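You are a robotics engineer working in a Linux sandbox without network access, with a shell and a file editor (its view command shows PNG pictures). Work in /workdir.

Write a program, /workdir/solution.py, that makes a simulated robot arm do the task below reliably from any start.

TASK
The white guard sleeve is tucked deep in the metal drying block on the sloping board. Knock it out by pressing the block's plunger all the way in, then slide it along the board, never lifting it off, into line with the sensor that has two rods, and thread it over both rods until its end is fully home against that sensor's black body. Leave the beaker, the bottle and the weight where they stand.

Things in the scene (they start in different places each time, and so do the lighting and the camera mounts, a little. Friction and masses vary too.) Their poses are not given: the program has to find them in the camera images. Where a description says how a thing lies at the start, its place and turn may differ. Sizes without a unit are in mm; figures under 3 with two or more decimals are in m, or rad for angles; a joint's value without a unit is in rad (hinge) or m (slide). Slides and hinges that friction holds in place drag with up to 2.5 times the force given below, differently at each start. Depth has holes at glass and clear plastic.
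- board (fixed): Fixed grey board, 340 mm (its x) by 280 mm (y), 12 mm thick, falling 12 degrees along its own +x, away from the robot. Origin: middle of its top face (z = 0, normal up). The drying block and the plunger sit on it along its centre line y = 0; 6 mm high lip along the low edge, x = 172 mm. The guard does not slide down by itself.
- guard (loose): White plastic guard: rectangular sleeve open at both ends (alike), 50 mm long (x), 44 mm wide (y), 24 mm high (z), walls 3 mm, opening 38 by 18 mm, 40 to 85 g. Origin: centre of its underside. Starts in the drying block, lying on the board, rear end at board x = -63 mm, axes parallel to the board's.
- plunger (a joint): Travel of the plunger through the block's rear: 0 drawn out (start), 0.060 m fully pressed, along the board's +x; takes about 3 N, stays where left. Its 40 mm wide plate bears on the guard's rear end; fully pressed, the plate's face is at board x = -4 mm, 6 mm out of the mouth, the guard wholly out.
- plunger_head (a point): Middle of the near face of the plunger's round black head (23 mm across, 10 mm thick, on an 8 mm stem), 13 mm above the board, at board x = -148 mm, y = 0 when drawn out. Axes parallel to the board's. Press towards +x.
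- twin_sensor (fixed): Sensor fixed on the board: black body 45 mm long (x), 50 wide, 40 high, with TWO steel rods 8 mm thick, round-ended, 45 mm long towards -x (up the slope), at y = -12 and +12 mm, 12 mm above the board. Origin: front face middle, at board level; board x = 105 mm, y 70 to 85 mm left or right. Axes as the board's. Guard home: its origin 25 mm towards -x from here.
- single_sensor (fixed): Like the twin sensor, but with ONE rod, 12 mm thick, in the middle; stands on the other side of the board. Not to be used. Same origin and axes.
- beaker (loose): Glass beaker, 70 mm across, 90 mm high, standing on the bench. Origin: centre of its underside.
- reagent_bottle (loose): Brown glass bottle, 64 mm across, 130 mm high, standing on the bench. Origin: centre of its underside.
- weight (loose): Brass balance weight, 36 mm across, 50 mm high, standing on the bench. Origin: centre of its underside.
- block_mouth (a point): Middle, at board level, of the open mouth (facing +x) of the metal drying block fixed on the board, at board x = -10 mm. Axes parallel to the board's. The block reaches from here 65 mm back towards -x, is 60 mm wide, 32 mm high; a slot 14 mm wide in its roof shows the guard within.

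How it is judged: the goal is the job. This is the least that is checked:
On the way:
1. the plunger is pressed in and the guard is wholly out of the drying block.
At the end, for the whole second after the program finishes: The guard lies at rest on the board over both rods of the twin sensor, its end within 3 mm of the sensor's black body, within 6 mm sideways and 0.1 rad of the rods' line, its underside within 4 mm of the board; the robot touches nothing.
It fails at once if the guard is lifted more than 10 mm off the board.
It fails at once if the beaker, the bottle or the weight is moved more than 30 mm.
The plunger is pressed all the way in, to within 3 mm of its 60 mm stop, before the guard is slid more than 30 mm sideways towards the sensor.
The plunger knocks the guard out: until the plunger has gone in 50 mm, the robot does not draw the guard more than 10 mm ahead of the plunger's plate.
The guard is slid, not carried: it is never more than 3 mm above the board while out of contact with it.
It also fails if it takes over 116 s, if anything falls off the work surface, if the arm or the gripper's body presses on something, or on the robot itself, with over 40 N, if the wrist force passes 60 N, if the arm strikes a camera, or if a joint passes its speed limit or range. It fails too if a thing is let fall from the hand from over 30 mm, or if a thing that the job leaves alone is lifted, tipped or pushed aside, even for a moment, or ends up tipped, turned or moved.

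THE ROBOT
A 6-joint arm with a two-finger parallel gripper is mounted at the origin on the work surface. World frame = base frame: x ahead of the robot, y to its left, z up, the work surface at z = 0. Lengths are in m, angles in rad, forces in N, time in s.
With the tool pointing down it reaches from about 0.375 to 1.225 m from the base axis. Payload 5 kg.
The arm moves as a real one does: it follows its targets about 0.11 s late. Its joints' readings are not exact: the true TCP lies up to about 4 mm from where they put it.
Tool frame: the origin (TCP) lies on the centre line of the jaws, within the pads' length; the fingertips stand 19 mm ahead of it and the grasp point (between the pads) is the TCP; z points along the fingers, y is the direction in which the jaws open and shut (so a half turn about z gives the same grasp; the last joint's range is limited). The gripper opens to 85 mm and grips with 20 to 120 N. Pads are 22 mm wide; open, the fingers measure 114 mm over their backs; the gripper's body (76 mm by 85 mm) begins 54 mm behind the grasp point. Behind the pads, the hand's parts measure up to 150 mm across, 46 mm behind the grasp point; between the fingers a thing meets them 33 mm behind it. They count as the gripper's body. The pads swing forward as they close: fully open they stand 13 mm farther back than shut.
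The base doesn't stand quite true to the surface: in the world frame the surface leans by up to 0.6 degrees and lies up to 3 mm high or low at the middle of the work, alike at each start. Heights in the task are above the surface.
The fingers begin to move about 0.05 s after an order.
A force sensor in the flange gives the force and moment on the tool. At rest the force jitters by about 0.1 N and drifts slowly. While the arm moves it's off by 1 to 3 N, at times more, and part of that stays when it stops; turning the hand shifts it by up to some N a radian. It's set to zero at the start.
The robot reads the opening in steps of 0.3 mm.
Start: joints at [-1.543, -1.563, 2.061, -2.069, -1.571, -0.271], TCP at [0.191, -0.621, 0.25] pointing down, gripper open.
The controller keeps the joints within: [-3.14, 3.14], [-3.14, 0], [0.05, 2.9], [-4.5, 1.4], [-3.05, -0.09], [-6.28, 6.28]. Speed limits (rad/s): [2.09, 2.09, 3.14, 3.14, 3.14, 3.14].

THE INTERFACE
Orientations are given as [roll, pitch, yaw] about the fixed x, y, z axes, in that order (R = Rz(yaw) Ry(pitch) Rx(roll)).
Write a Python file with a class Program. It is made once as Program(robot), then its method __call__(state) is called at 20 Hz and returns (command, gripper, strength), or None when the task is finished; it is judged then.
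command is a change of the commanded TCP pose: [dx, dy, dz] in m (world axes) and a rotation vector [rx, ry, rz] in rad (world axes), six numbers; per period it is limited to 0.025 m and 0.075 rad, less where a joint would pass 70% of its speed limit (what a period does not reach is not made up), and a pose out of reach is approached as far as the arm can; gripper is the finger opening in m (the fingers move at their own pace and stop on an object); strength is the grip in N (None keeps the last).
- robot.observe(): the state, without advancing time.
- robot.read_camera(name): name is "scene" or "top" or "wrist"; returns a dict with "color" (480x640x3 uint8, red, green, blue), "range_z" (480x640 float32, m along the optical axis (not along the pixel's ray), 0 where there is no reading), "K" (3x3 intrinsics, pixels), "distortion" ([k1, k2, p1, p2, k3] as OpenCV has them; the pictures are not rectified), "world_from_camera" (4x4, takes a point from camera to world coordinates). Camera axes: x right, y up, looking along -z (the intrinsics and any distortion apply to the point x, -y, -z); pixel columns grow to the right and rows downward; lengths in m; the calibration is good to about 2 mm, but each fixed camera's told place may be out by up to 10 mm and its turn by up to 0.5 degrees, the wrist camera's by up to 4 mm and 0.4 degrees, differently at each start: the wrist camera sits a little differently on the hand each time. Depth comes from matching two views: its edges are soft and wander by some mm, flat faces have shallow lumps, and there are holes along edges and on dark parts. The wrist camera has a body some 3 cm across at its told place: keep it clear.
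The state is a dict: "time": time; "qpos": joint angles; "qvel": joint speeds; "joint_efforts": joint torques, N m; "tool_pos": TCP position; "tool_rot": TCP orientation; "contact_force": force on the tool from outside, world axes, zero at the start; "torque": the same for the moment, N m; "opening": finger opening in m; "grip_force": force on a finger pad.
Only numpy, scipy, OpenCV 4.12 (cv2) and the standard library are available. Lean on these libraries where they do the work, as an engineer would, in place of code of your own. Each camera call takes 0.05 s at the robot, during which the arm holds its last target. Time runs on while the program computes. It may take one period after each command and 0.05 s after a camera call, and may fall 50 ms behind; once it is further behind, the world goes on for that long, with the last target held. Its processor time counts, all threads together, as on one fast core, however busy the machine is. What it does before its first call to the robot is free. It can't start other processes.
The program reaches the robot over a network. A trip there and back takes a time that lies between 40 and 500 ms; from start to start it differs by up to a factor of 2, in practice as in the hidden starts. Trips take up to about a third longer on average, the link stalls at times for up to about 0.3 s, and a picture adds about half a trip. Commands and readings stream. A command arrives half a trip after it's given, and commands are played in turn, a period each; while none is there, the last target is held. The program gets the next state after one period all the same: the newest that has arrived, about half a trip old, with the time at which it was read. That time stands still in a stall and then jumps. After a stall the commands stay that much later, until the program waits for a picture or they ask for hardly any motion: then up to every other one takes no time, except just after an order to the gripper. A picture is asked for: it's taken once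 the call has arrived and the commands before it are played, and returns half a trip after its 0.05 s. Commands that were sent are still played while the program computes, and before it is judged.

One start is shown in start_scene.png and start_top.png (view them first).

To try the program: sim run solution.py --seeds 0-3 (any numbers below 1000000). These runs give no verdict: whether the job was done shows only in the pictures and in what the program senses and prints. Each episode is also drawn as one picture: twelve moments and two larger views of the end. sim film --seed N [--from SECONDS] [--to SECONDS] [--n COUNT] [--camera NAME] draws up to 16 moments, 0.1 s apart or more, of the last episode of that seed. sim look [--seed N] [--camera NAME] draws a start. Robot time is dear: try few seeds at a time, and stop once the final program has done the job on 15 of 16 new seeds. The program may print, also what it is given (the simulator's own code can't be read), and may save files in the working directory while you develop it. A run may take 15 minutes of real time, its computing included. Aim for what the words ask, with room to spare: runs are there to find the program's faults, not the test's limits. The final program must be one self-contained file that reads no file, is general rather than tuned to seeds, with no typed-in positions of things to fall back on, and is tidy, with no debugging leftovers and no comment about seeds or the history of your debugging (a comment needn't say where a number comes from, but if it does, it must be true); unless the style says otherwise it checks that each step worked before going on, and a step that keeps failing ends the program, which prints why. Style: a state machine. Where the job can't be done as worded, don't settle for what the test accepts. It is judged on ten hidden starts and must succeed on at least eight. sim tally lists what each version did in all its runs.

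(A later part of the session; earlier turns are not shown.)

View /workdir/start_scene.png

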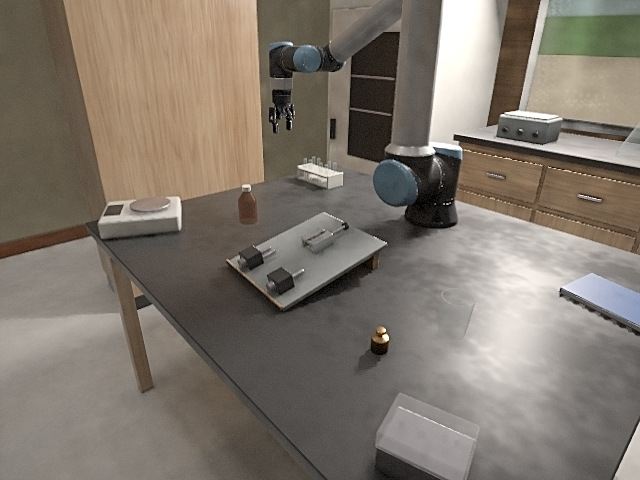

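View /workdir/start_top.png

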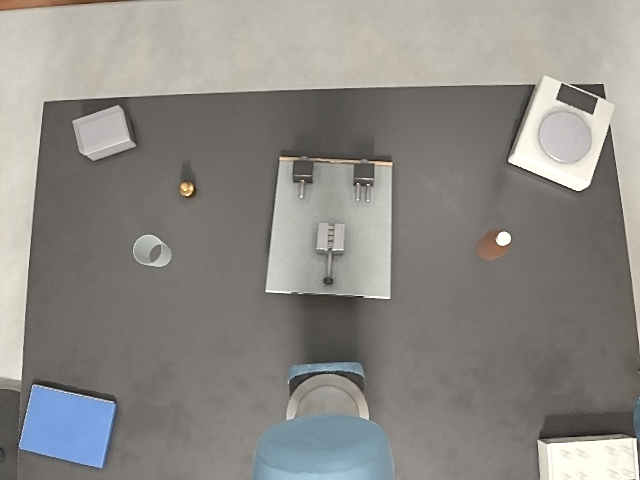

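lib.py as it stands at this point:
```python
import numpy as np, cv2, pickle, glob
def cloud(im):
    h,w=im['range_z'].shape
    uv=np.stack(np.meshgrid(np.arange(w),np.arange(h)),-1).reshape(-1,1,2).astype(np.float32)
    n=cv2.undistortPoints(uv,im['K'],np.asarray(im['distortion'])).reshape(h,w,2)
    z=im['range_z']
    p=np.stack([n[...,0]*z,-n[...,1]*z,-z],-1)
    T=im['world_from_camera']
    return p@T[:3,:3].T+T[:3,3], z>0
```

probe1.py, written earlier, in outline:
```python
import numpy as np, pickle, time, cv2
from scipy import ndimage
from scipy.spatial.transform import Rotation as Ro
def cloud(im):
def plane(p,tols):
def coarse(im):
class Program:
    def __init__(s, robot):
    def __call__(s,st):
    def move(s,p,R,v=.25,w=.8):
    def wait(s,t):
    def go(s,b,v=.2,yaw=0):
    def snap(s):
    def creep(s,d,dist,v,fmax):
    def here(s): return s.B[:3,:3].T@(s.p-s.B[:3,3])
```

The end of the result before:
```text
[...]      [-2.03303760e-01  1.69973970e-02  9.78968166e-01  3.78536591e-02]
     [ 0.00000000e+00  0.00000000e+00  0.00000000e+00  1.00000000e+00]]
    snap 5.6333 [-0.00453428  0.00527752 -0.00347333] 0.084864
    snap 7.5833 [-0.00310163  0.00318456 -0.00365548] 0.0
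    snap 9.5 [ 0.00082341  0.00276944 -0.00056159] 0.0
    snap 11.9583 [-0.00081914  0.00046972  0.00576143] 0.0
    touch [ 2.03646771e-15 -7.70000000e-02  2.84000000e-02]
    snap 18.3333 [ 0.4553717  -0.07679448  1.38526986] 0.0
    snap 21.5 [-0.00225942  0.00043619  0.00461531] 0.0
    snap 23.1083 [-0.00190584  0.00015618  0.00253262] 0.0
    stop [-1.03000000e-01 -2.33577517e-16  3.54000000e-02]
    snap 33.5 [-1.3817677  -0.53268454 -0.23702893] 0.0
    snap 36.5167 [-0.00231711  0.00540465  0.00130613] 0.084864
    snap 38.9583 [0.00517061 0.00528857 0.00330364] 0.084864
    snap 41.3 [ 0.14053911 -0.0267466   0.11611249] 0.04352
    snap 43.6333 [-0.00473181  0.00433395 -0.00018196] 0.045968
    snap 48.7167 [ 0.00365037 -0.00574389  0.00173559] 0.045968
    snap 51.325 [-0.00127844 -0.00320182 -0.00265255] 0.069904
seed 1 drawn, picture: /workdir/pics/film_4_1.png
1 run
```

```bash
cd /workdir; python3 -c "
from lib import *
d=pickle.load(open(glob.glob('data/p1_*')[0],'rb'))
p=d['pics'][1:]
a=[i['color'][...,::-1] for i in p]+[np.zeros((480,640,3),np.uint8)]
cv2.imwrite('m.png',np.vstack([np.hstack(a[k:k+3]) for k in (0,3)]))
cv2.imwrite('m2.png',np.vstack([np.hstack(a[k:k+3]) for k in (6,9,12)]))
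B=d['B']
for st,c in d['log']:
    t=st['time']
    if 16<t<18.4 or 31<t<33.6 or 39.5<t<41.3:
        print('%.2f'%t,np.round(B[:3,:3].T@(c-B[:3,3])*1e3,2),np.round(B[:3,:3].T@(st['tool_pos']-B[:3,3])*1e3,2),np.round(B[:3,:3].T@st['contact_force'],1),round(st['opening']*1e3,1),round(st['grip_force'],1))
"
```

View /workdir/m.png

View /workdir/m2.png

```text
16.02 [  0.  -77.   28.4] [ 3.000e-02 -7.704e+01  3.014e+01] [ 0.9 11.7  7.8] -0.0 4.0
16.07 [  0.  -77.   28.4] [ 5.000e-02 -7.706e+01  3.008e+01] [-1.8 13.3 12.3] -0.0 6.3
16.13 [  0.  -77.   28.4] [ 6.000e-02 -7.708e+01  3.003e+01] [-5.3 15.4 17.7] -0.0 9.0
16.18 [  0.  -77.   28.4] [ 7.000e-02 -7.709e+01  2.999e+01] [-7.8 17.  22.6] -0.0 11.4
16.23 [  0.  -77.   28.4] [  0.09 -77.12  29.96] [-10.8  18.5  27.3] 0.0 13.7
16.26 [  0.  -77.   28.4] [  0.09 -77.12  29.94] [-12.2  19.2  29.8] 0.0 14.9
16.32 [  0.  -77.   28.4] [  0.11 -77.15  29.89] [-15.7  21.4  36. ] 0.0 18.0
16.38 [  0.  -77.   28.4] [  0.12 -77.16  29.84] [-18.4  22.9  40.3] 0.0 20.2
16.43 [  0.  -77.   28.4] [  0.12 -77.17  29.83] [-19.3  23.4  41.3] 0.0 20.6
16.48 [  0.  -77.   28.4] [  0.13 -77.17  29.84] [-19.4  23.4  41.2] 0.0 20.7
16.52 [  0.  -77.   28.4] [  0.13 -77.18  29.85] [-19.5  23.4  40.9] 0.0 20.6
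16.57 [  0.  -77.   28.4] [  0.13 -77.17  29.85] [-19.6  23.4  41.1] 0.0 20.6
16.58 [  0.  -77.   28.4] [  0.13 -77.17  29.85] [-19.3  23.3  41. ] 0.0 20.6
16.63 [  0.  -77.   28.4] [  0.13 -77.17  29.85] [-19.1  23.3  40.8] 0.0 20.6
16.73 [  0.  -77.   28.4] [  0.13 -77.17  29.85] [-19.3  23.2  41.3] 0.0 20.6
16.78 [  0.  -77.   28.4] [  0.13 -77.17  29.85] [-19.6  23.4  40.9] 0.0 20.6
16.82 [  0.  -77.   28.4] [  0.13 -77.17  29.84] [-19.8  23.5  41.4] 0.0 20.6
16.88 [  0.  -77.   28.4] [  0.13 -77.17  29.84] [-19.3  23.   40.8] 0.0 20.6
16.93 [  0.  -77.   28.4] [  0.13 -77.17  29.85] [-19.1  23.4  40.9] 0.0 20.6
16.98 [  0.  -77.   28.4] [  0.13 -77.17  29.85] [-19.3  23.2  41.1] 0.0 20.6
17.02 [  0.  -77.   28.4] [  0.13 -77.17  29.85] [-19.2  23.5  40.9] 0.0 20.6
17.07 [  0.  -77.   28.4] [  0.13 -77.17  29.84] [-19.5  23.3  40.7] 0.0 20.6
17.12 [  0.  -77.   28.4] [  0.13 -77.16  29.84] [-19.4  23.7  41.3] 0.0 20.6
17.18 [  0.  -77.   28.4] [  0.13 -77.16  29.84] [-19.7  23.5  41. ] 0.0 20.6
17.23 [  0.  -77.   28.4] [  0.13 -77.17  29.84] [-19.4  23.2  41.4] 0.0 20.6
17.28 [  0.  -77.   28.4] [  0.12 -77.17  29.85] [-18.9  23.4  41.3] 0.0 20.6
17.31 [  0.  -77.   28.4] [  0.13 -77.17  29.85] [-19.2  23.6  40.9] 0.0 20.6
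17.38 [  0.  -77.   28.4] [  0.13 -77.17  29.84] [-19.4  23.4  40.8] 0.0 20.6
17.42 [  0.  -77.   28.4] [  0.13 -77.17  29.86] [-19.4  23.7  41. ] 0.0 20.6
17.46 [  0.  -77.   28.4] [  0.13 -77.17  29.85] [-19.3  23.2  41.3] 0.0 20.6
17.52 [  0.  -77.   28.4] [  0.13 -77.16  29.84] [-19.2  23.2  41. ] 0.0 20.6
17.52 [  0.  -77.   28.4] [  0.13 -77.16  29.84] [-19.2  23.2  41. ] 0.0 20.6
17.63 [  0.  -77.   28.4] [  0.13 -77.17  29.85] [-19.2  23.5  41.1] 0.0 20.6
17.68 [  0.  -77.   28.4] [  0.13 -77.18  29.85] [-19.8  23.3  41.1] 0.0 20.6
17.73 [  0.  -77.   28.4] [  0.13 -77.17  29.85] [-19.5  23.6  41.2] 0.0 20.6
17.78 [  0.  -77.   28.4] [  0.13 -77.16  29.84] [-19.   23.5  41.1] 0.0 20.6
17.83 [  0.  -77.   28.4] [  0.13 -77.17  29.84] [-19.5  23.6  41. ] 0.0 20.6
17.87 [  0.  -77.   28.4] [  0.12 -77.17  29.85] [-19.2  23.4  41.1] 0.0 20.6
17.93 [  0.   -77.    31.26] [  0.13 -77.17  29.85] [-19.5  23.3  41.1] 0.0 20.6
18.37 [  0.   -77.    38.63] [  0.13 -77.17  29.85] [-19.2  23.3  41.5] 0.0 20.6
31.02 [-103.3   -0.    35.4] [-104.93   -0.14   35.16] [-1.4  3.9 -2.9] 0.0 3.2
31.07 [-103.15   -0.     35.4 ] [-104.86   -0.15   35.13] [-4.3  3.8 -0.7] 0.0 4.7
31.12 [-103.    -0.    35.4] [-104.8    -0.16   35.11] [-7.2  3.7  0.6] 0.0 6.1
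31.17 [-103.    -0.    35.4] [-104.75   -0.15   35.06] [-10.    3.9   2.5] 0.0 7.5
31.22 [-103.    -0.    35.4] [-104.7    -0.16   35.04] [-12.8   4.1   4.5] 0.0 8.9
31.27 [-103.    -0.    35.4] [-104.66   -0.16   35.  ] [-15.5   4.    5.8] 0.0 10.3
31.32 [-103.    -0.    35.4] [-104.59   -0.17   34.98] [-19.    4.3   7.5] 0.0 11.9
31.36 [-103.    -0.    35.4] [-104.56   -0.16   34.96] [-20.8   3.9   8.9] 0.0 12.8
31.41 [-103.    -0.    35.4] [-104.51   -0.16   34.92] [-23.2   3.7  10.4] 0.0 14.2
31.47 [-103.    -0.    35.4] [-104.44   -0.16   34.9 ] [-26.7   4.3  12.1] 0.0 15.8
31.52 [-103.    -0.    35.4] [-104.42   -0.15   34.87] [-28.3   4.2  14. ] 0.0 16.7
31.57 [-103.    -0.    35.4] [-104.4    -0.16   34.87] [-29.    4.3  13.7] 0.0 17.0
31.62 [-103.    -0.    35.4] [-104.4    -0.15   34.86] [-29.2   4.6  13.7] 0.0 17.1
31.66 [-103.    -0.    35.4] [-104.4    -0.16   34.86] [-29.3   4.2  13.7] 0.0 17.1
31.72 [-103.    -0.    35.4] [-104.4    -0.16   34.86] [-29.4   4.2  13.8] 0.0 17.1
31.77 [-103.    -0.    35.4] [-104.41   -0.15   34.86] [-29.1   4.5  13.9] 0.0 17.1
31.82 [-103.    -0.    35.4] [-104.4    -0.16   34.86] [-29.5   4.3  13.9] 0.0 17.1
31.87 [-103.    -0.    35.4] [-104.4    -0.16   34.87] [-29.4   4.6  14.1] 0.0 17.1
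31.93 [-103.    -0.    35.4] [-104.4    -0.16   34.86] [-29.3   4.1  13.5] 0.0 17.1
31.98 [-103.    -0.    35.4] [-104.4    -0.16   34.86] [-29.3   4.6  14.2] 0.0 17.1
32.02 [-103.    -0.    35.4] [-104.4    -0.16   34.86] [-29.3   4.6  13.8] 0.0 17.1
32.04 [-103.    -0.    35.4] [-104.4    -0.16   34.86] [-29.3   4.2  14.1] 0.0 17.1
32.07 [-103.    -0.    35.4] [-104.4    -0.16   34.87] [-29.3   4.3  14. ] 0.0 17.1
32.17 [-103.    -0.    35.4] [-104.4    -0.15   34.86] [-29.3   4.6  13.7] 0.0 17.1
32.23 [-103.    -0.    35.4] [-104.4    -0.15   34.86] [-29.4   4.3  14. ] 0.0 17.1
32.26 [-103.    -0.    35.4] [-104.4    -0.16   34.86] [-29.3   4.5  13.6] 0.0 17.1
32.31 [-103.    -0.    35.4] [-104.4    -0.15   34.86] [-29.3   4.6  14. ] 0.0 17.1
32.36 [-103.    -0.    35.4] [-104.4    -0.16   34.86] [-29.7   4.4  14.1] 0.0 17.1
32.41 [-103.    -0.    35.4] [-104.4    -0.16   34.87] [-29.4   4.7  13.9] 0.0 17.1
32.46 [-103.    -0.    35.4] [-104.41   -0.16   34.85] [-29.6   4.7  13.7] 0.0 17.1
32.52 [-103.    -0.    35.4] [-104.41   -0.15   34.86] [-29.6   4.6  13.8] 0.0 17.1
32.58 [-103.    -0.    35.4] [-104.4    -0.15   34.86] [-29.    4.4  14. ] 0.0 17.1
32.62 [-103.    -0.    35.4] [-104.41   -0.16   34.86] [-29.5   4.6  13.6] 0.0 17.1
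32.67 [-103.    -0.    35.4] [-104.4    -0.16   34.86] [-29.4   4.3  14. ] 0.0 17.1
32.73 [-103.    -0.    35.4] [-104.4    -0.15   34.86] [-29.4   4.5  13.8] 0.0 17.1
32.76 [-103.    -0.    35.4] [-104.41   -0.15   34.86] [-29.3   4.5  13.9] 0.0 17.1
32.81 [-103.    -0.    35.4] [-104.4    -0.16   34.87] [-29.1   4.5  13.9] 0.0 17.1
32.85 [-103.    -0.    35.4] [-104.4    -0.16   34.86] [-29.5   4.3  13.9] 0.0 17.1
32.92 [-103.    -0.    35.4] [-104.4    -0.16   34.86] [-29.2   4.1  14.2] 0.0 17.1
32.98 [-103.    -0.    35.4] [-104.4    -0.16   34.86] [-29.5   4.4  14. ] 0.0 17.1
33.02 [-103.    -0.    35.4] [-104.4    -0.15   34.86] [-29.1   4.5  13.7] 0.0 17.1
33.07 [-103.74   -0.     35.4 ] [-104.4    -0.16   34.86] [-29.3   4.7  14. ] 0.0 17.1
33.55 [-105.59   -0.     35.4 ] [-104.4    -0.16   34.86] [-29.1   4.7  14.1] 0.0 17.1
39.51 [21.  -0.  35.4] [ 2.102e+01 -2.000e-02  3.542e+01] [5.5 8.7 0.1] 48.7 0.1
39.55 [21.  -0.  35.4] [ 2.105e+01 -2.000e-02  3.546e+01] [6.  9.6 2.6] 43.5 20.0
39.60 [21.  -0.  35.4] [21.1  -0.06 35.54] [5.5 8.5 1.3] 43.5 21.5
39.65 [21.  -0.  35.4] [21.1  -0.06 35.54] [5.8 9.  1.4] 43.5 21.5
39.70 [21.  -0.  35.4] [21.09 -0.06 35.54] [5.9 9.3 1.6] 43.5 21.5
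39.74 [21.  -0.  35.4] [21.1  -0.06 35.54] [5.5 9.1 1.3] 43.5 21.5
39.78 [21.  -0.  35.4] [21.1  -0.05 35.54] [5.4 9.1 1.4] 43.5 21.5
39.85 [21.  -0.  35.4] [21.1  -0.06 35.54] [6.  9.1 1.2] 43.5 21.5
39.85 [21.  -0.  35.4] [21.1  -0.06 35.54] [6.  9.1 1.2] 43.5 21.5
39.85 [21.  -0.  35.4] [21.1  -0.06 35.54] [6.  9.1 1.2] 43.5 21.5
39.99 [21.  -0.  35.4] [21.1  -0.05 35.54] [5.5 9.  1.7] 43.5 21.5
40.05 [21.  -0.  35.4] [21.1  -0.06 35.54] [5.5 9.2 1.5] 43.5 21.5
40.10 [21.  -0.  35.4] [21.1  -0.05 35.54] [5.4 8.9 1.7] 43.5 21.5
40.15 [21.  -0.  35.4] [21.11 -0.05 35.54] [5.6 9.  1.5] 43.5 21.5
40.21 [21.  -0.  35.4] [21.1  -0.05 35.53] [5.3 9.3 1.8] 43.5 21.5
40.25 [21.  -0.  35.4] [21.1  -0.05 35.53] [5.8 9.1 1.5] 43.5 21.5
40.30 [21.  -0.  35.4] [21.1  -0.06 35.54] [5.6 9.  1.1] 43.5 21.5
40.33 [21.  -0.  35.4] [21.1  -0.06 35.54] [5.6 9.3 1.1] 43.5 21.5
40.38 [21.  -0.  35.4] [21.1  -0.06 35.54] [5.6 9.1 1.7] 43.5 21.5
40.45 [21.  -0.  35.4] [21.1  -0.06 35.53] [5.3 9.3 1.1] 43.5 21.5
40.50 [21.  -0.  35.4] [21.1  -0.06 35.53] [5.7 9.  1.6] 43.5 21.5
40.54 [21.  -0.  35.4] [21.09 -0.05 35.53] [5.8 9.5 1.2] 43.5 21.5
40.58 [21.  -0.  35.4] [21.11 -0.06 35.54] [5.9 9.1 1.3] 43.5 21.5
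40.63 [21.  -0.  35.4] [21.1  -0.06 35.54] [5.6 9.1 1.5] 43.5 21.5
40.70 [21.  -0.  35.4] [21.11 -0.06 35.54] [5.7 9.1 1.4] 43.5 21.5
40.76 [21.  -0.  35.4] [21.1  -0.06 35.54] [5.7 9.1 1.3] 43.5 21.5
40.81 [21.  -0.  35.4] [21.1  -0.06 35.54] [5.6 9.1 1.5] 43.5 21.5
40.86 [21.  -0.  35.4] [21.1  -0.06 35.54] [5.3 8.9 1.6] 43.5 21.5
```

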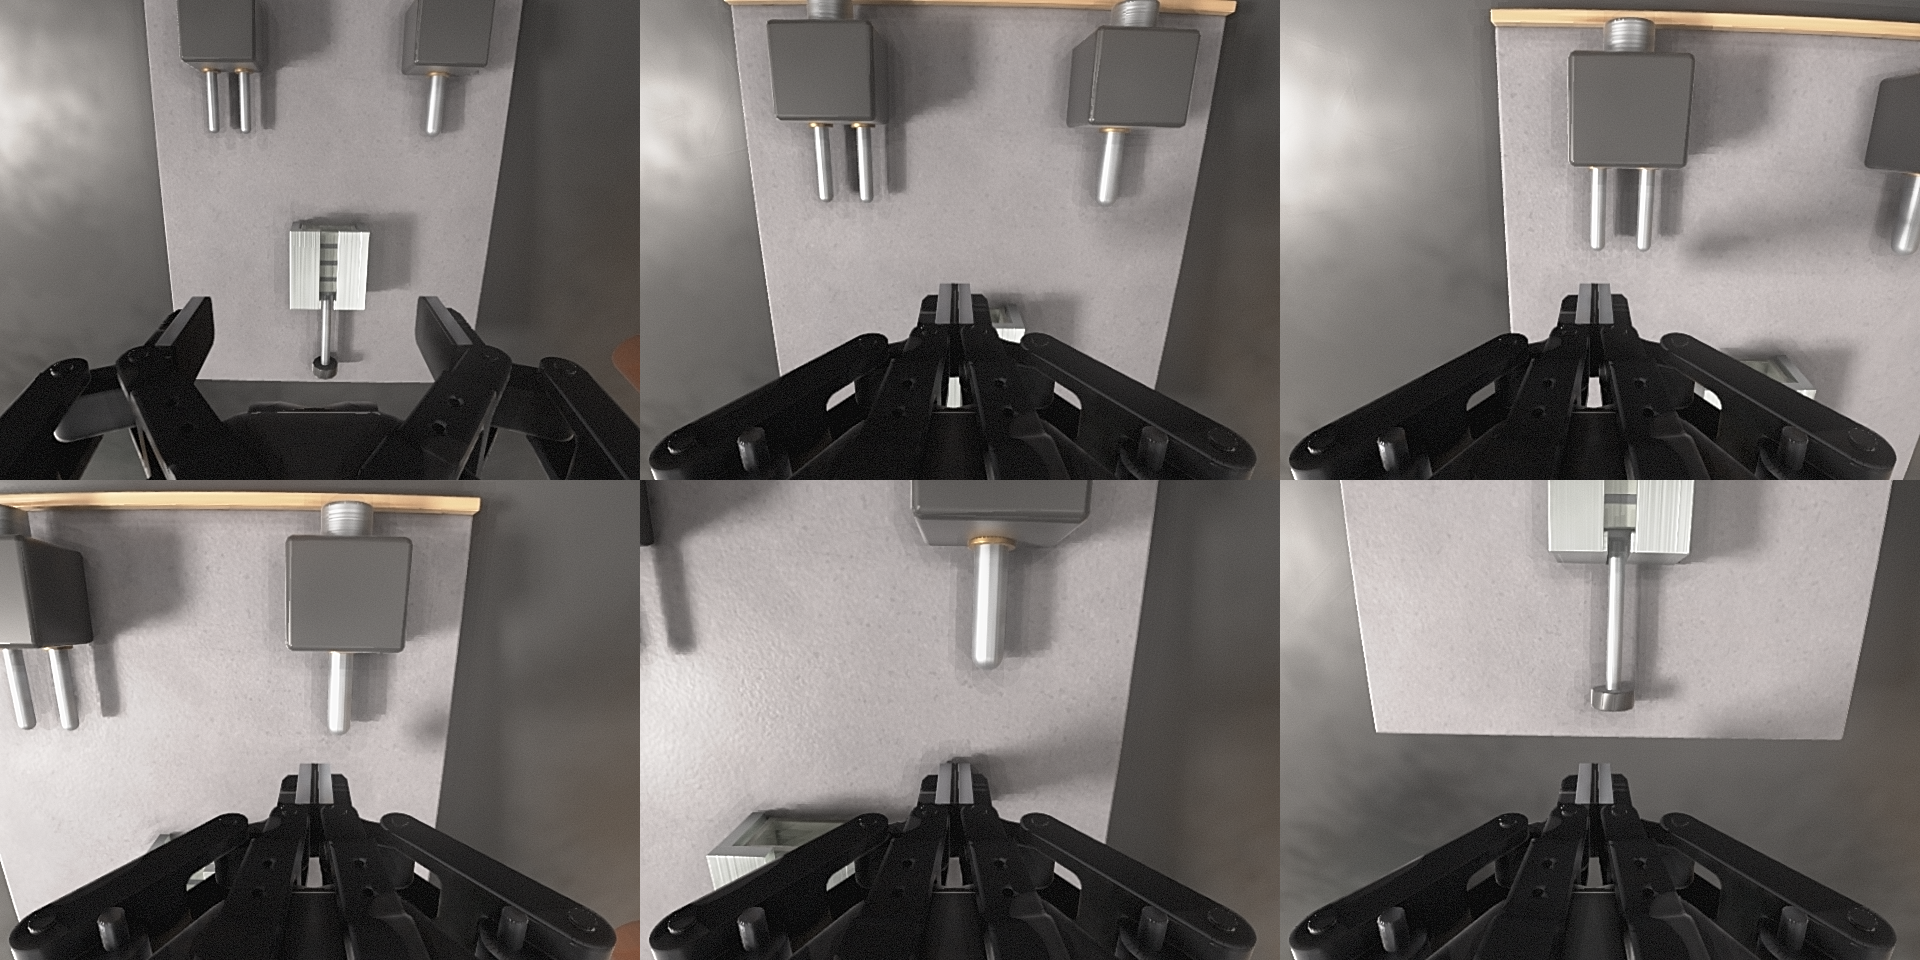

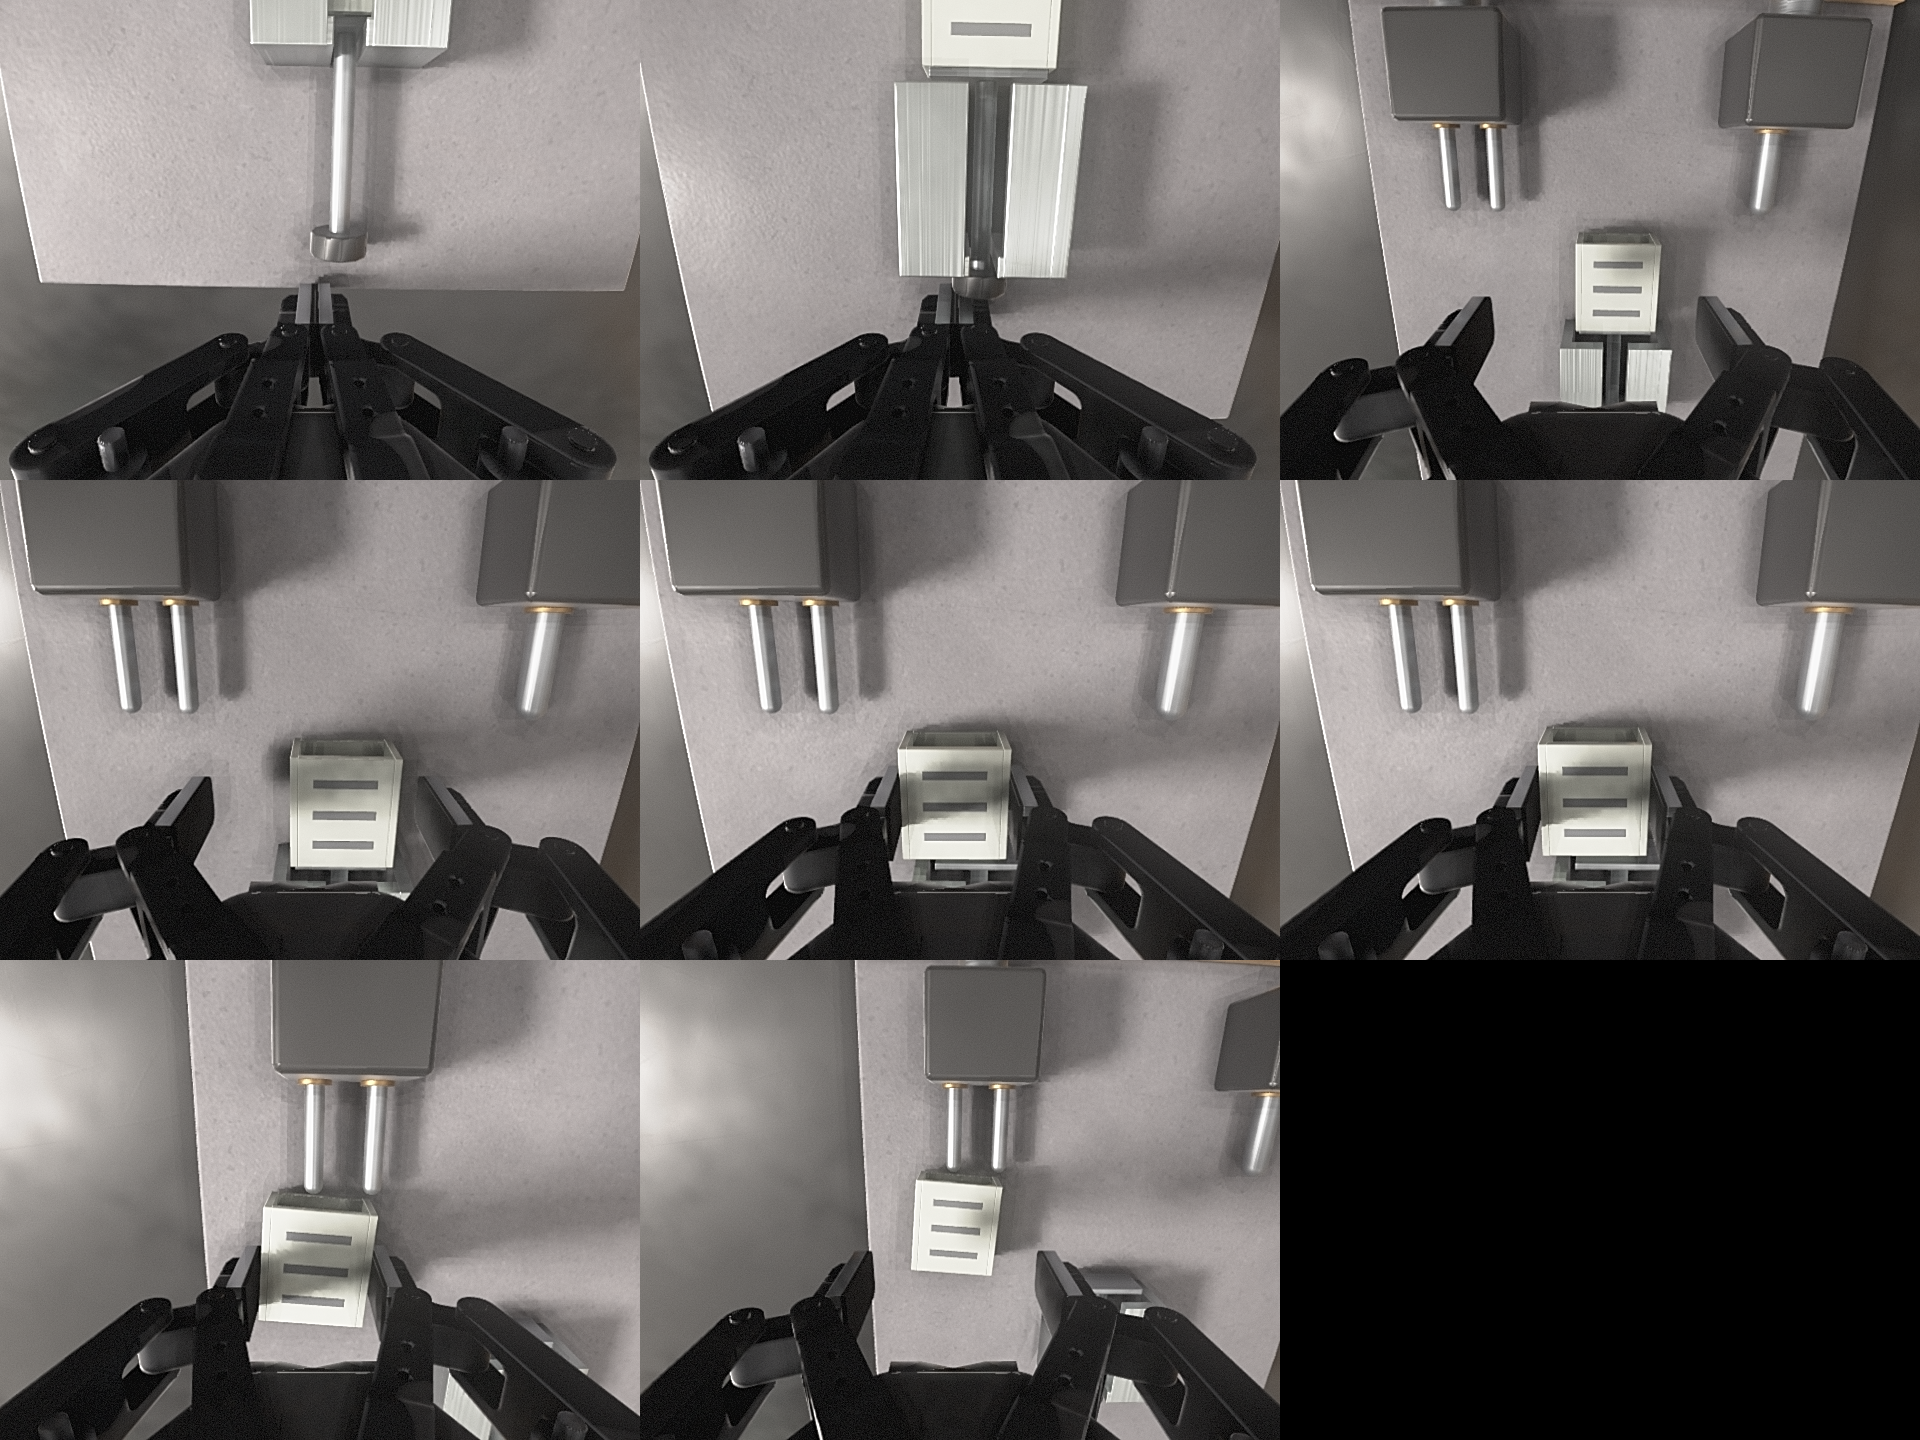

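```bash
cd /workdir; cat > v.py <<'E'
from lib import *
from probe1 import plane
d=pickle.load(open(glob.glob('data/p1_*')[0],'rb'))
B=d['B'];o=[]
for k,im in enumerate(d['pics'][1:]):
    P,v=cloud(im); Q=(P-B[:3,3])@B[:3,:3]
    m=v&(abs(Q[...,2]-.01)<.015)&(abs(Q[...,0])<.16)&(abs(Q[...,1])<.12)
    c,kk=plane(Q[m][::5],(.006,.003,.002,.0015))
    h=Q[...,2]-Q[...,:2]@c[:2]-c[2]
    print(k,np.degrees(c[:2]).round(2),(c[2]*1e3).round(2),h[m&(abs(h)<.003)].std()*1e3)
    a=cv2.applyColorMap(np.clip((h+.005)/.05*255,0,255).astype(np.uint8),cv2.COLORMAP_TURBO); a[~v]=0
    o.append(a)
cv2.imwrite('m.png',np.vstack([np.hstack([o[i] for i in r]) for r in ((0,1,7),(8,10,12))]))
E
python3 v.py
```

View /workdir/m.png

```text
0 [-0.87 -0.07] 10.67 0.748924319594974
1 [-0.87 -0.07] 10.71 0.7049648897262548
2 [-0.92 -0.09] 10.26 0.6783689265069872
3 [-0.84 -0.07] 11.29 0.6743079153932906
4 [-0.85 -0.06] 10.72 0.673820121911034
5 [-0.84 -0.01] 9.45 0.6969011975622293
6 [-0.84 -0.02] 9.26 0.6715759957894241
7 [-0.82 -0.04] 9.79 0.6648891138855948
8 [-0.89 -0.07] 10.66 0.7090814947850999
9 [-0.89 -0.07] 10.49 0.6893101342410719
10 [-0.9  -0.06] 10.48 0.6917841211232005
11 [-0.9  -0.07] 10.5 0.6904305128015115
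12 [-0.93 -0.08] 10.0 0.6798783589419193
13 [-0.92 -0.09] 10.15 0.6976602936574858
```

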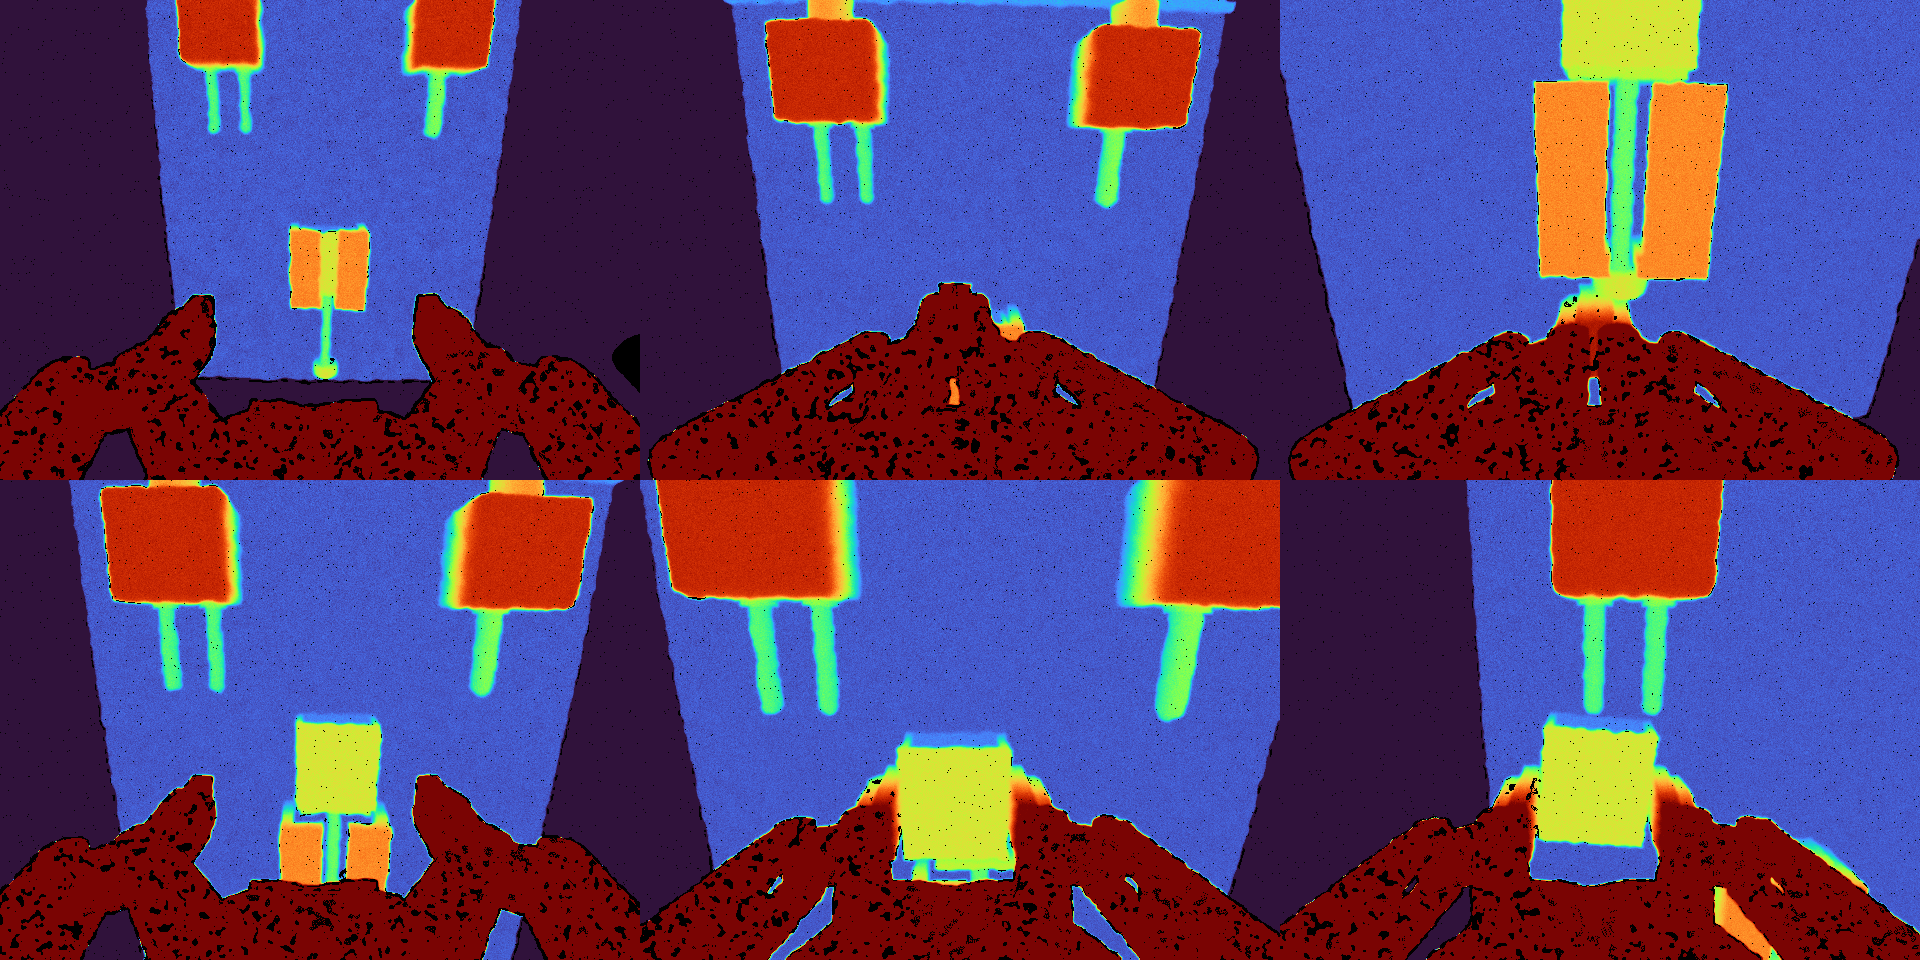

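```bash
cd /workdir; cat > part1.py <<'E'
"""Knock the guard out of the drying block and thread it over the twin sensor's rods.

The top camera finds the board roughly; everything finer is measured in the wrist
camera's depth, as outlines at known heights above the board. The hand stays square
to the board throughout, jaws across the slope. Positions are in metres and, unless
named otherwise, in the board's frame: x down the slope, z along its normal.
"""
from collections import Counter, namedtuple
from enum import Enum, auto

import cv2
import numpy as np
from scipy import ndimage
from scipy.optimize import least_squares
from scipy.spatial.transform import Rotation

Box = namedtuple("Box", "length width height")
Placement = namedtuple("Placement", "x y yaw")

# The parts, from the task description.
BOARD = Box(0.340, 0.280, 0.012)
BOARD_SLOPE = np.radians(12)
BLOCK = Box(0.065, 0.060, 0.032)
BLOCK_SLOT = 0.014
BLOCK_X = -0.010 - BLOCK.length / 2
GUARD = Box(0.050, 0.044, 0.024)
GUARD_OUT_X = -0.004 + GUARD.length / 2
SENSOR = Box(0.045, 0.050, 0.040)
SENSOR_FACE_X = 0.105
SENSOR_X = SENSOR_FACE_X + SENSOR.length / 2
SENSOR_Y = (0.070 + 0.085) / 2
ROD_LENGTH, ROD_HEIGHT, ROD_SPACING = 0.045, 0.012, 0.024
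HEAD_X, PLUNGER_TRAVEL = -0.148, 0.060

# The robot.
PERIOD = 0.05
FULL_OPENING = 0.085
FINGERTIP = 0.019
PAD_WIDTH = 0.022

# Plan views of the board: cell size and the corner of the mapped area.
CELL = 0.0005
MAP_CORNER = np.array([-0.200, -0.160])
MAP_SIZE = (800, 640)


class StepFailed(Exception):
    """A step's check did not pass; the message says why."""


# ---------------------------------------------------------------- geometry

def pose(rotation=np.eye(3), position=(0, 0, 0)):
    matrix = np.eye(4)
    matrix[:3, :3], matrix[:3, 3] = rotation, position
    return matrix


def transform(matrix, points):
    return np.asarray(points) @ matrix[:3, :3].T + matrix[:3, 3]


def turn(yaw):
    return Rotation.from_euler("z", yaw).as_matrix()


def fit_plane(points, tolerances):
    """Fit z = a x + b y + c, dropping outliers in stages. Returns (a, b, c), inliers."""
    design = np.c_[points[:, :2], np.ones(len(points))]
    inliers = abs(points[:, 2] - np.median(points[:, 2])) < tolerances[0]
    for tolerance in tolerances[1:]:
        if inliers.sum() < 200:
            raise StepFailed("too few depth readings on a flat surface")
        plane = np.linalg.lstsq(design[inliers], points[inliers, 2], rcond=None)[0]
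        inliers = abs(design @ plane - points[:, 2]) < tolerance
    return plane, inliers


def plane_frame(plane):
    """The frame that lies in a fitted plane, turned as little as possible."""
    tilt, _ = Rotation.align_vectors([[-plane[0], -plane[1], 1]], [[0, 0, 1]])
    return pose(tilt.as_matrix(), (0, 0, plane[2]))


# -------------------------------------------------------------- perception

def point_cloud(picture):
    """World points (NaN without a reading) for each pixel of the undistorted picture,
    and the 3x4 matrix that projects world points into it."""
    intrinsics = np.asarray(picture["K"], float)
    rows, columns = picture["range_z"].shape
    maps = cv2.initUndistortRectifyMap(intrinsics, np.asarray(picture["distortion"], float),
                                       None, intrinsics, (columns, rows), cv2.CV_32FC1)
    depth = cv2.remap(picture["range_z"], *maps, cv2.INTER_NEAREST)
    depth[depth <= 0] = np.nan
    v, u = np.indices(depth.shape)
    rays = np.dstack([u, v, np.ones_like(u)]) @ np.linalg.inv(intrinsics).T
    camera = picture["world_from_camera"] @ np.diag([1, -1, -1, 1])
    return transform(camera, rays * depth[..., None]), intrinsics @ np.linalg.inv(camera)[:3]


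def find_board(picture):
    """Rough board pose: the raised patch that has the board's slope and size."""
    points, _ = point_cloud(picture)
    bench, _ = fit_plane(points[abs(points[..., 2]) < 0.04][::10], (0.02, 0.01, 0.006))
    height = transform(np.linalg.inv(plane_frame(bench)), points)[..., 2]
    labels, _ = ndimage.label(ndimage.binary_opening((height > 0.012) & (height < 0.2)))
    for label in np.flatnonzero(np.bincount(labels.ravel())[1:] > 4000) + 1:
        patch = points[labels == label]
        plane, inliers = fit_plane(patch, (0.1, 0.02, 0.01, 0.006, 0.005))
        if abs(np.arctan(np.hypot(*plane[:2])) - BOARD_SLOPE) > np.radians(3):
            continue
        frame = plane_frame(plane) @ pose(turn(np.arctan2(-plane[1], -plane[0])))
        flat = transform(np.linalg.inv(frame), patch[inliers])[:, :2]
        centre, sides, angle = cv2.minAreaRect(flat.astype(np.float32))
        if np.allclose(sorted(sides), (BOARD.width, BOARD.length), atol=0.05):
            return frame @ pose(turn(np.radians((angle + 45) % 90 - 45)), (*centre, 0))
    raise StepFailed("no sloping board in the top camera's picture")


class PlanView:
    """A wrist picture as heights above the board.

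    `frame` is the given board pose, laid into the board's face as this picture shows it.
    """

    def __init__(self, picture, board):
        points, projection = point_cloud(picture)
        local = transform(np.linalg.inv(board), points[::3, ::3])
        near = (abs(local) < (BOARD.length / 2, BOARD.width / 2, 0.025)).all(axis=-1)
        if not near.any():
            raise StepFailed("the wrist camera does not see the board")
        plane, _ = fit_plane(local[near], (0.008, 0.004, 0.002, 0.002))
        self.frame = board @ plane_frame(plane)
        self.height = transform(np.linalg.inv(self.frame), points)[..., 2]
        self.projection = projection @ self.frame

    def section(self, level, tolerance):
        """Plan map of what the camera sees at about `level` above the board."""
        seen = (abs(self.height - level) < tolerance).astype(np.uint8) * 255
        cell_to_board = np.array([[CELL, 0, MAP_CORNER[0]], [0, CELL, MAP_CORNER[1]],
                                  [0, 0, level], [0, 0, 1]])
        plan = cv2.warpPerspective(cv2.medianBlur(seen, 5), self.projection @ cell_to_board,
                                   MAP_SIZE, flags=cv2.INTER_LINEAR | cv2.WARP_INVERSE_MAP)
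        return (plan > 127).astype(np.uint8)

    def locate(self, name, box, near, slot=0.0):
        """Placement of the box whose top lies about `near`; a slot along its top is bridged."""
        plan = cv2.morphologyEx(self.section(box.height, 0.003), cv2.MORPH_OPEN,
                                np.ones((9, 9), np.uint8))
        bridge = np.ones((2 * round(slot / CELL) + 1, 1), np.uint8)
        plan = cv2.morphologyEx(plan, cv2.MORPH_CLOSE, bridge)
        contours, _ = cv2.findContours(plan, cv2.RETR_EXTERNAL, cv2.CHAIN_APPROX_NONE)
        outlines = [contour[:, 0] * CELL + MAP_CORNER for contour in contours
                    if cv2.contourArea(contour) * CELL ** 2 > 0.6 * box.length * box.width]
        outline = min(outlines, key=lambda o: np.linalg.norm(o.mean(axis=0) - near), default=None)
        if outline is None or np.linalg.norm(outline.mean(axis=0) - near) > 0.045:
            raise StepFailed(f"the {name} is not in view")

        def distances(guess):
            x, y, yaw, margin = guess
            inside = abs((outline - (x, y)) @ turn(yaw)[:2, :2])
            return (inside - (box.length / 2, box.width / 2)).max(axis=1) + margin

        fit = least_squares(distances, (*outline.mean(axis=0), 0, 0), loss="cauchy",
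                            f_scale=0.0005, x_scale=(0.001, 0.001, 0.03, 0.001))
        if np.mean(abs(fit.fun) < 0.0015) < 0.7 or abs(fit.x[3]) > 0.0025:
            raise StepFailed(f"the outline seen does not fit the {name}")
        return Placement(*fit.x[:3])

    def rods(self, sensor_y):
        """The y of each rod that stands out of the sensor at `sensor_y`."""
        low = (SENSOR_FACE_X - ROD_LENGTH + 0.008, sensor_y - SENSOR.width / 2)
        high = (SENSOR_FACE_X - 0.012, sensor_y + SENSOR.width / 2)
        (x0, y0), (x1, y1) = np.round((np.array([low, high]) - MAP_CORNER) / CELL).astype(int)
        cover = self.section(ROD_HEIGHT + 0.002, 0.006)[y0:y1, x0:x1].mean(axis=1)
        labels, count = ndimage.label(cover > 0.4)
        return [(y0 + ndimage.center_of_mass(cover, labels, label)[0]) * CELL + MAP_CORNER[1]
                for label in range(1, count + 1) if np.sum(labels == label) * CELL > 0.003]
E
cat > v2.py <<'E'
from part1 import *
import pickle,glob,time
for f in glob.glob('data/start*'):
    t=time.time();B=find_board(pickle.load(open(f,'rb'))['top']);print(B[:3,3],np.degrees(np.arctan2(B[1,0],B[0,0])),time.time()-t)
d=pickle.load(open(glob.glob('data/p1_*')[0],'rb'))
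B=find_board(d['pics'][0])
v=PlanView(d['pics'][2],B); a=v.locate('s',SENSOR,(SENSOR_X,SENSOR_Y));b=v.locate('s',SENSOR,(SENSOR_X,-SENSOR_Y))
yaw=np.arctan2(b.x-a.x,a.y-b.y);v0=PlanView(d['pics'][1],B); k=v0.locate('b',BLOCK,(BLOCK_X,0),BLOCK_SLOT)
B=v.frame@pose(turn(yaw),(k.x,k.y,0))@pose(position=(-BLOCK_X,0,0))
print(np.degrees(yaw))
for i,im in enumerate(d['pics'][1:]):
    t=time.time();v=PlanView(im,B); s=''
    for n,bx,nr,sl in (('blk',BLOCK,(BLOCK_X,0),BLOCK_SLOT),('L',SENSOR,(SENSOR_X,SENSOR_Y),0),('R',SENSOR,(SENSOR_X,-SENSOR_Y),0),('g',GUARD,(.021,.04 if i>11 else 0),0)):
        try: p=v.locate(n,bx,nr,sl); s+=' %s(%.1f %.1f %.1f°)'%(n,p.x*1e3,p.y*1e3,np.degrees(p.yaw))
        except StepFailed as e: pass
    print(i,np.round(transform(np.linalg.inv(v.frame),im['state']['tool_pos'])*1e3,1),s,np.round(np.array(v.rods(.075))*1e3,1),np.round(np.array(v.rods(-.075))*1e3,1),'%.2f'%(time.time()-t))
E
python3 v2.py
```

```text
[ 0.57984696 -0.14465237  0.05492893] 2.2804053335373777 0.2768280506134033
[ 5.86863711e-01 -9.45454284e-05  3.76444606e-02] 14.964317000120172 0.15278053283691406
[ 0.60724896 -0.01848927  0.05193677] -12.390749503234973 0.13223624229431152
-0.4964736700391926
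0 [-14.5   7.6 159. ]  blk(-42.5 0.0 -0.5°) L(124.8 75.2 0.1°) R(124.9 -74.8 0.3°) [64.  87.5] [-76.] 0.20
1 [26.6  8.4 89.6]  L(126.2 74.7 0.2°) R(126.1 -75.2 0.5°) [63.6 87.1] [-76.2] 0.11
2 [45.7 85.7 60.5]  L(126.2 76.1 0.2°) [64.1 87.8] [-70.7] 0.11
3 [ 48.3 -68.2  59.2]  R(127.2 -76.9 -0.4°) [62.3 85.9] [-77.2] 0.09
4 [  9.1 -69.   19.1]  [] [-77.4] 0.09
5 [-173.     5.1   67.9]  [] [] 0.08
6 [-172.4    5.1   23.5]  [] [] 0.09
7 [-96.8   6.2  23.6]  blk(-42.4 -1.0 -0.2°) [] [] 0.09
8 [27.8  8.4 69.7]  L(126.2 74.5 0.3°) R(126.3 -75.3 0.1°) g(20.8 -0.5 -0.4°) [63.3 87.1] [-76.2] 0.11
9 [28.5  8.5 25.3]  g(21.4 -0.7 -0.7°) [62.7 86.3] [-76.4] 0.12
10 [28.6  8.4 25.4]  g(25.1 11.3 0.5°) [62.7 86.3] [-76.4] 0.12
11 [28.5  8.5 25.2]  g(26.9 11.5 1.2°) [62.7 86.2] [-76.3] 0.15
12 [27.3 83.4 25.9]  [64.  87.5] [] 0.10
13 [26.6 83.4 70.3]  L(125.9 76.1 0.2°) [64.1 87.8] [-74.] 0.09
```

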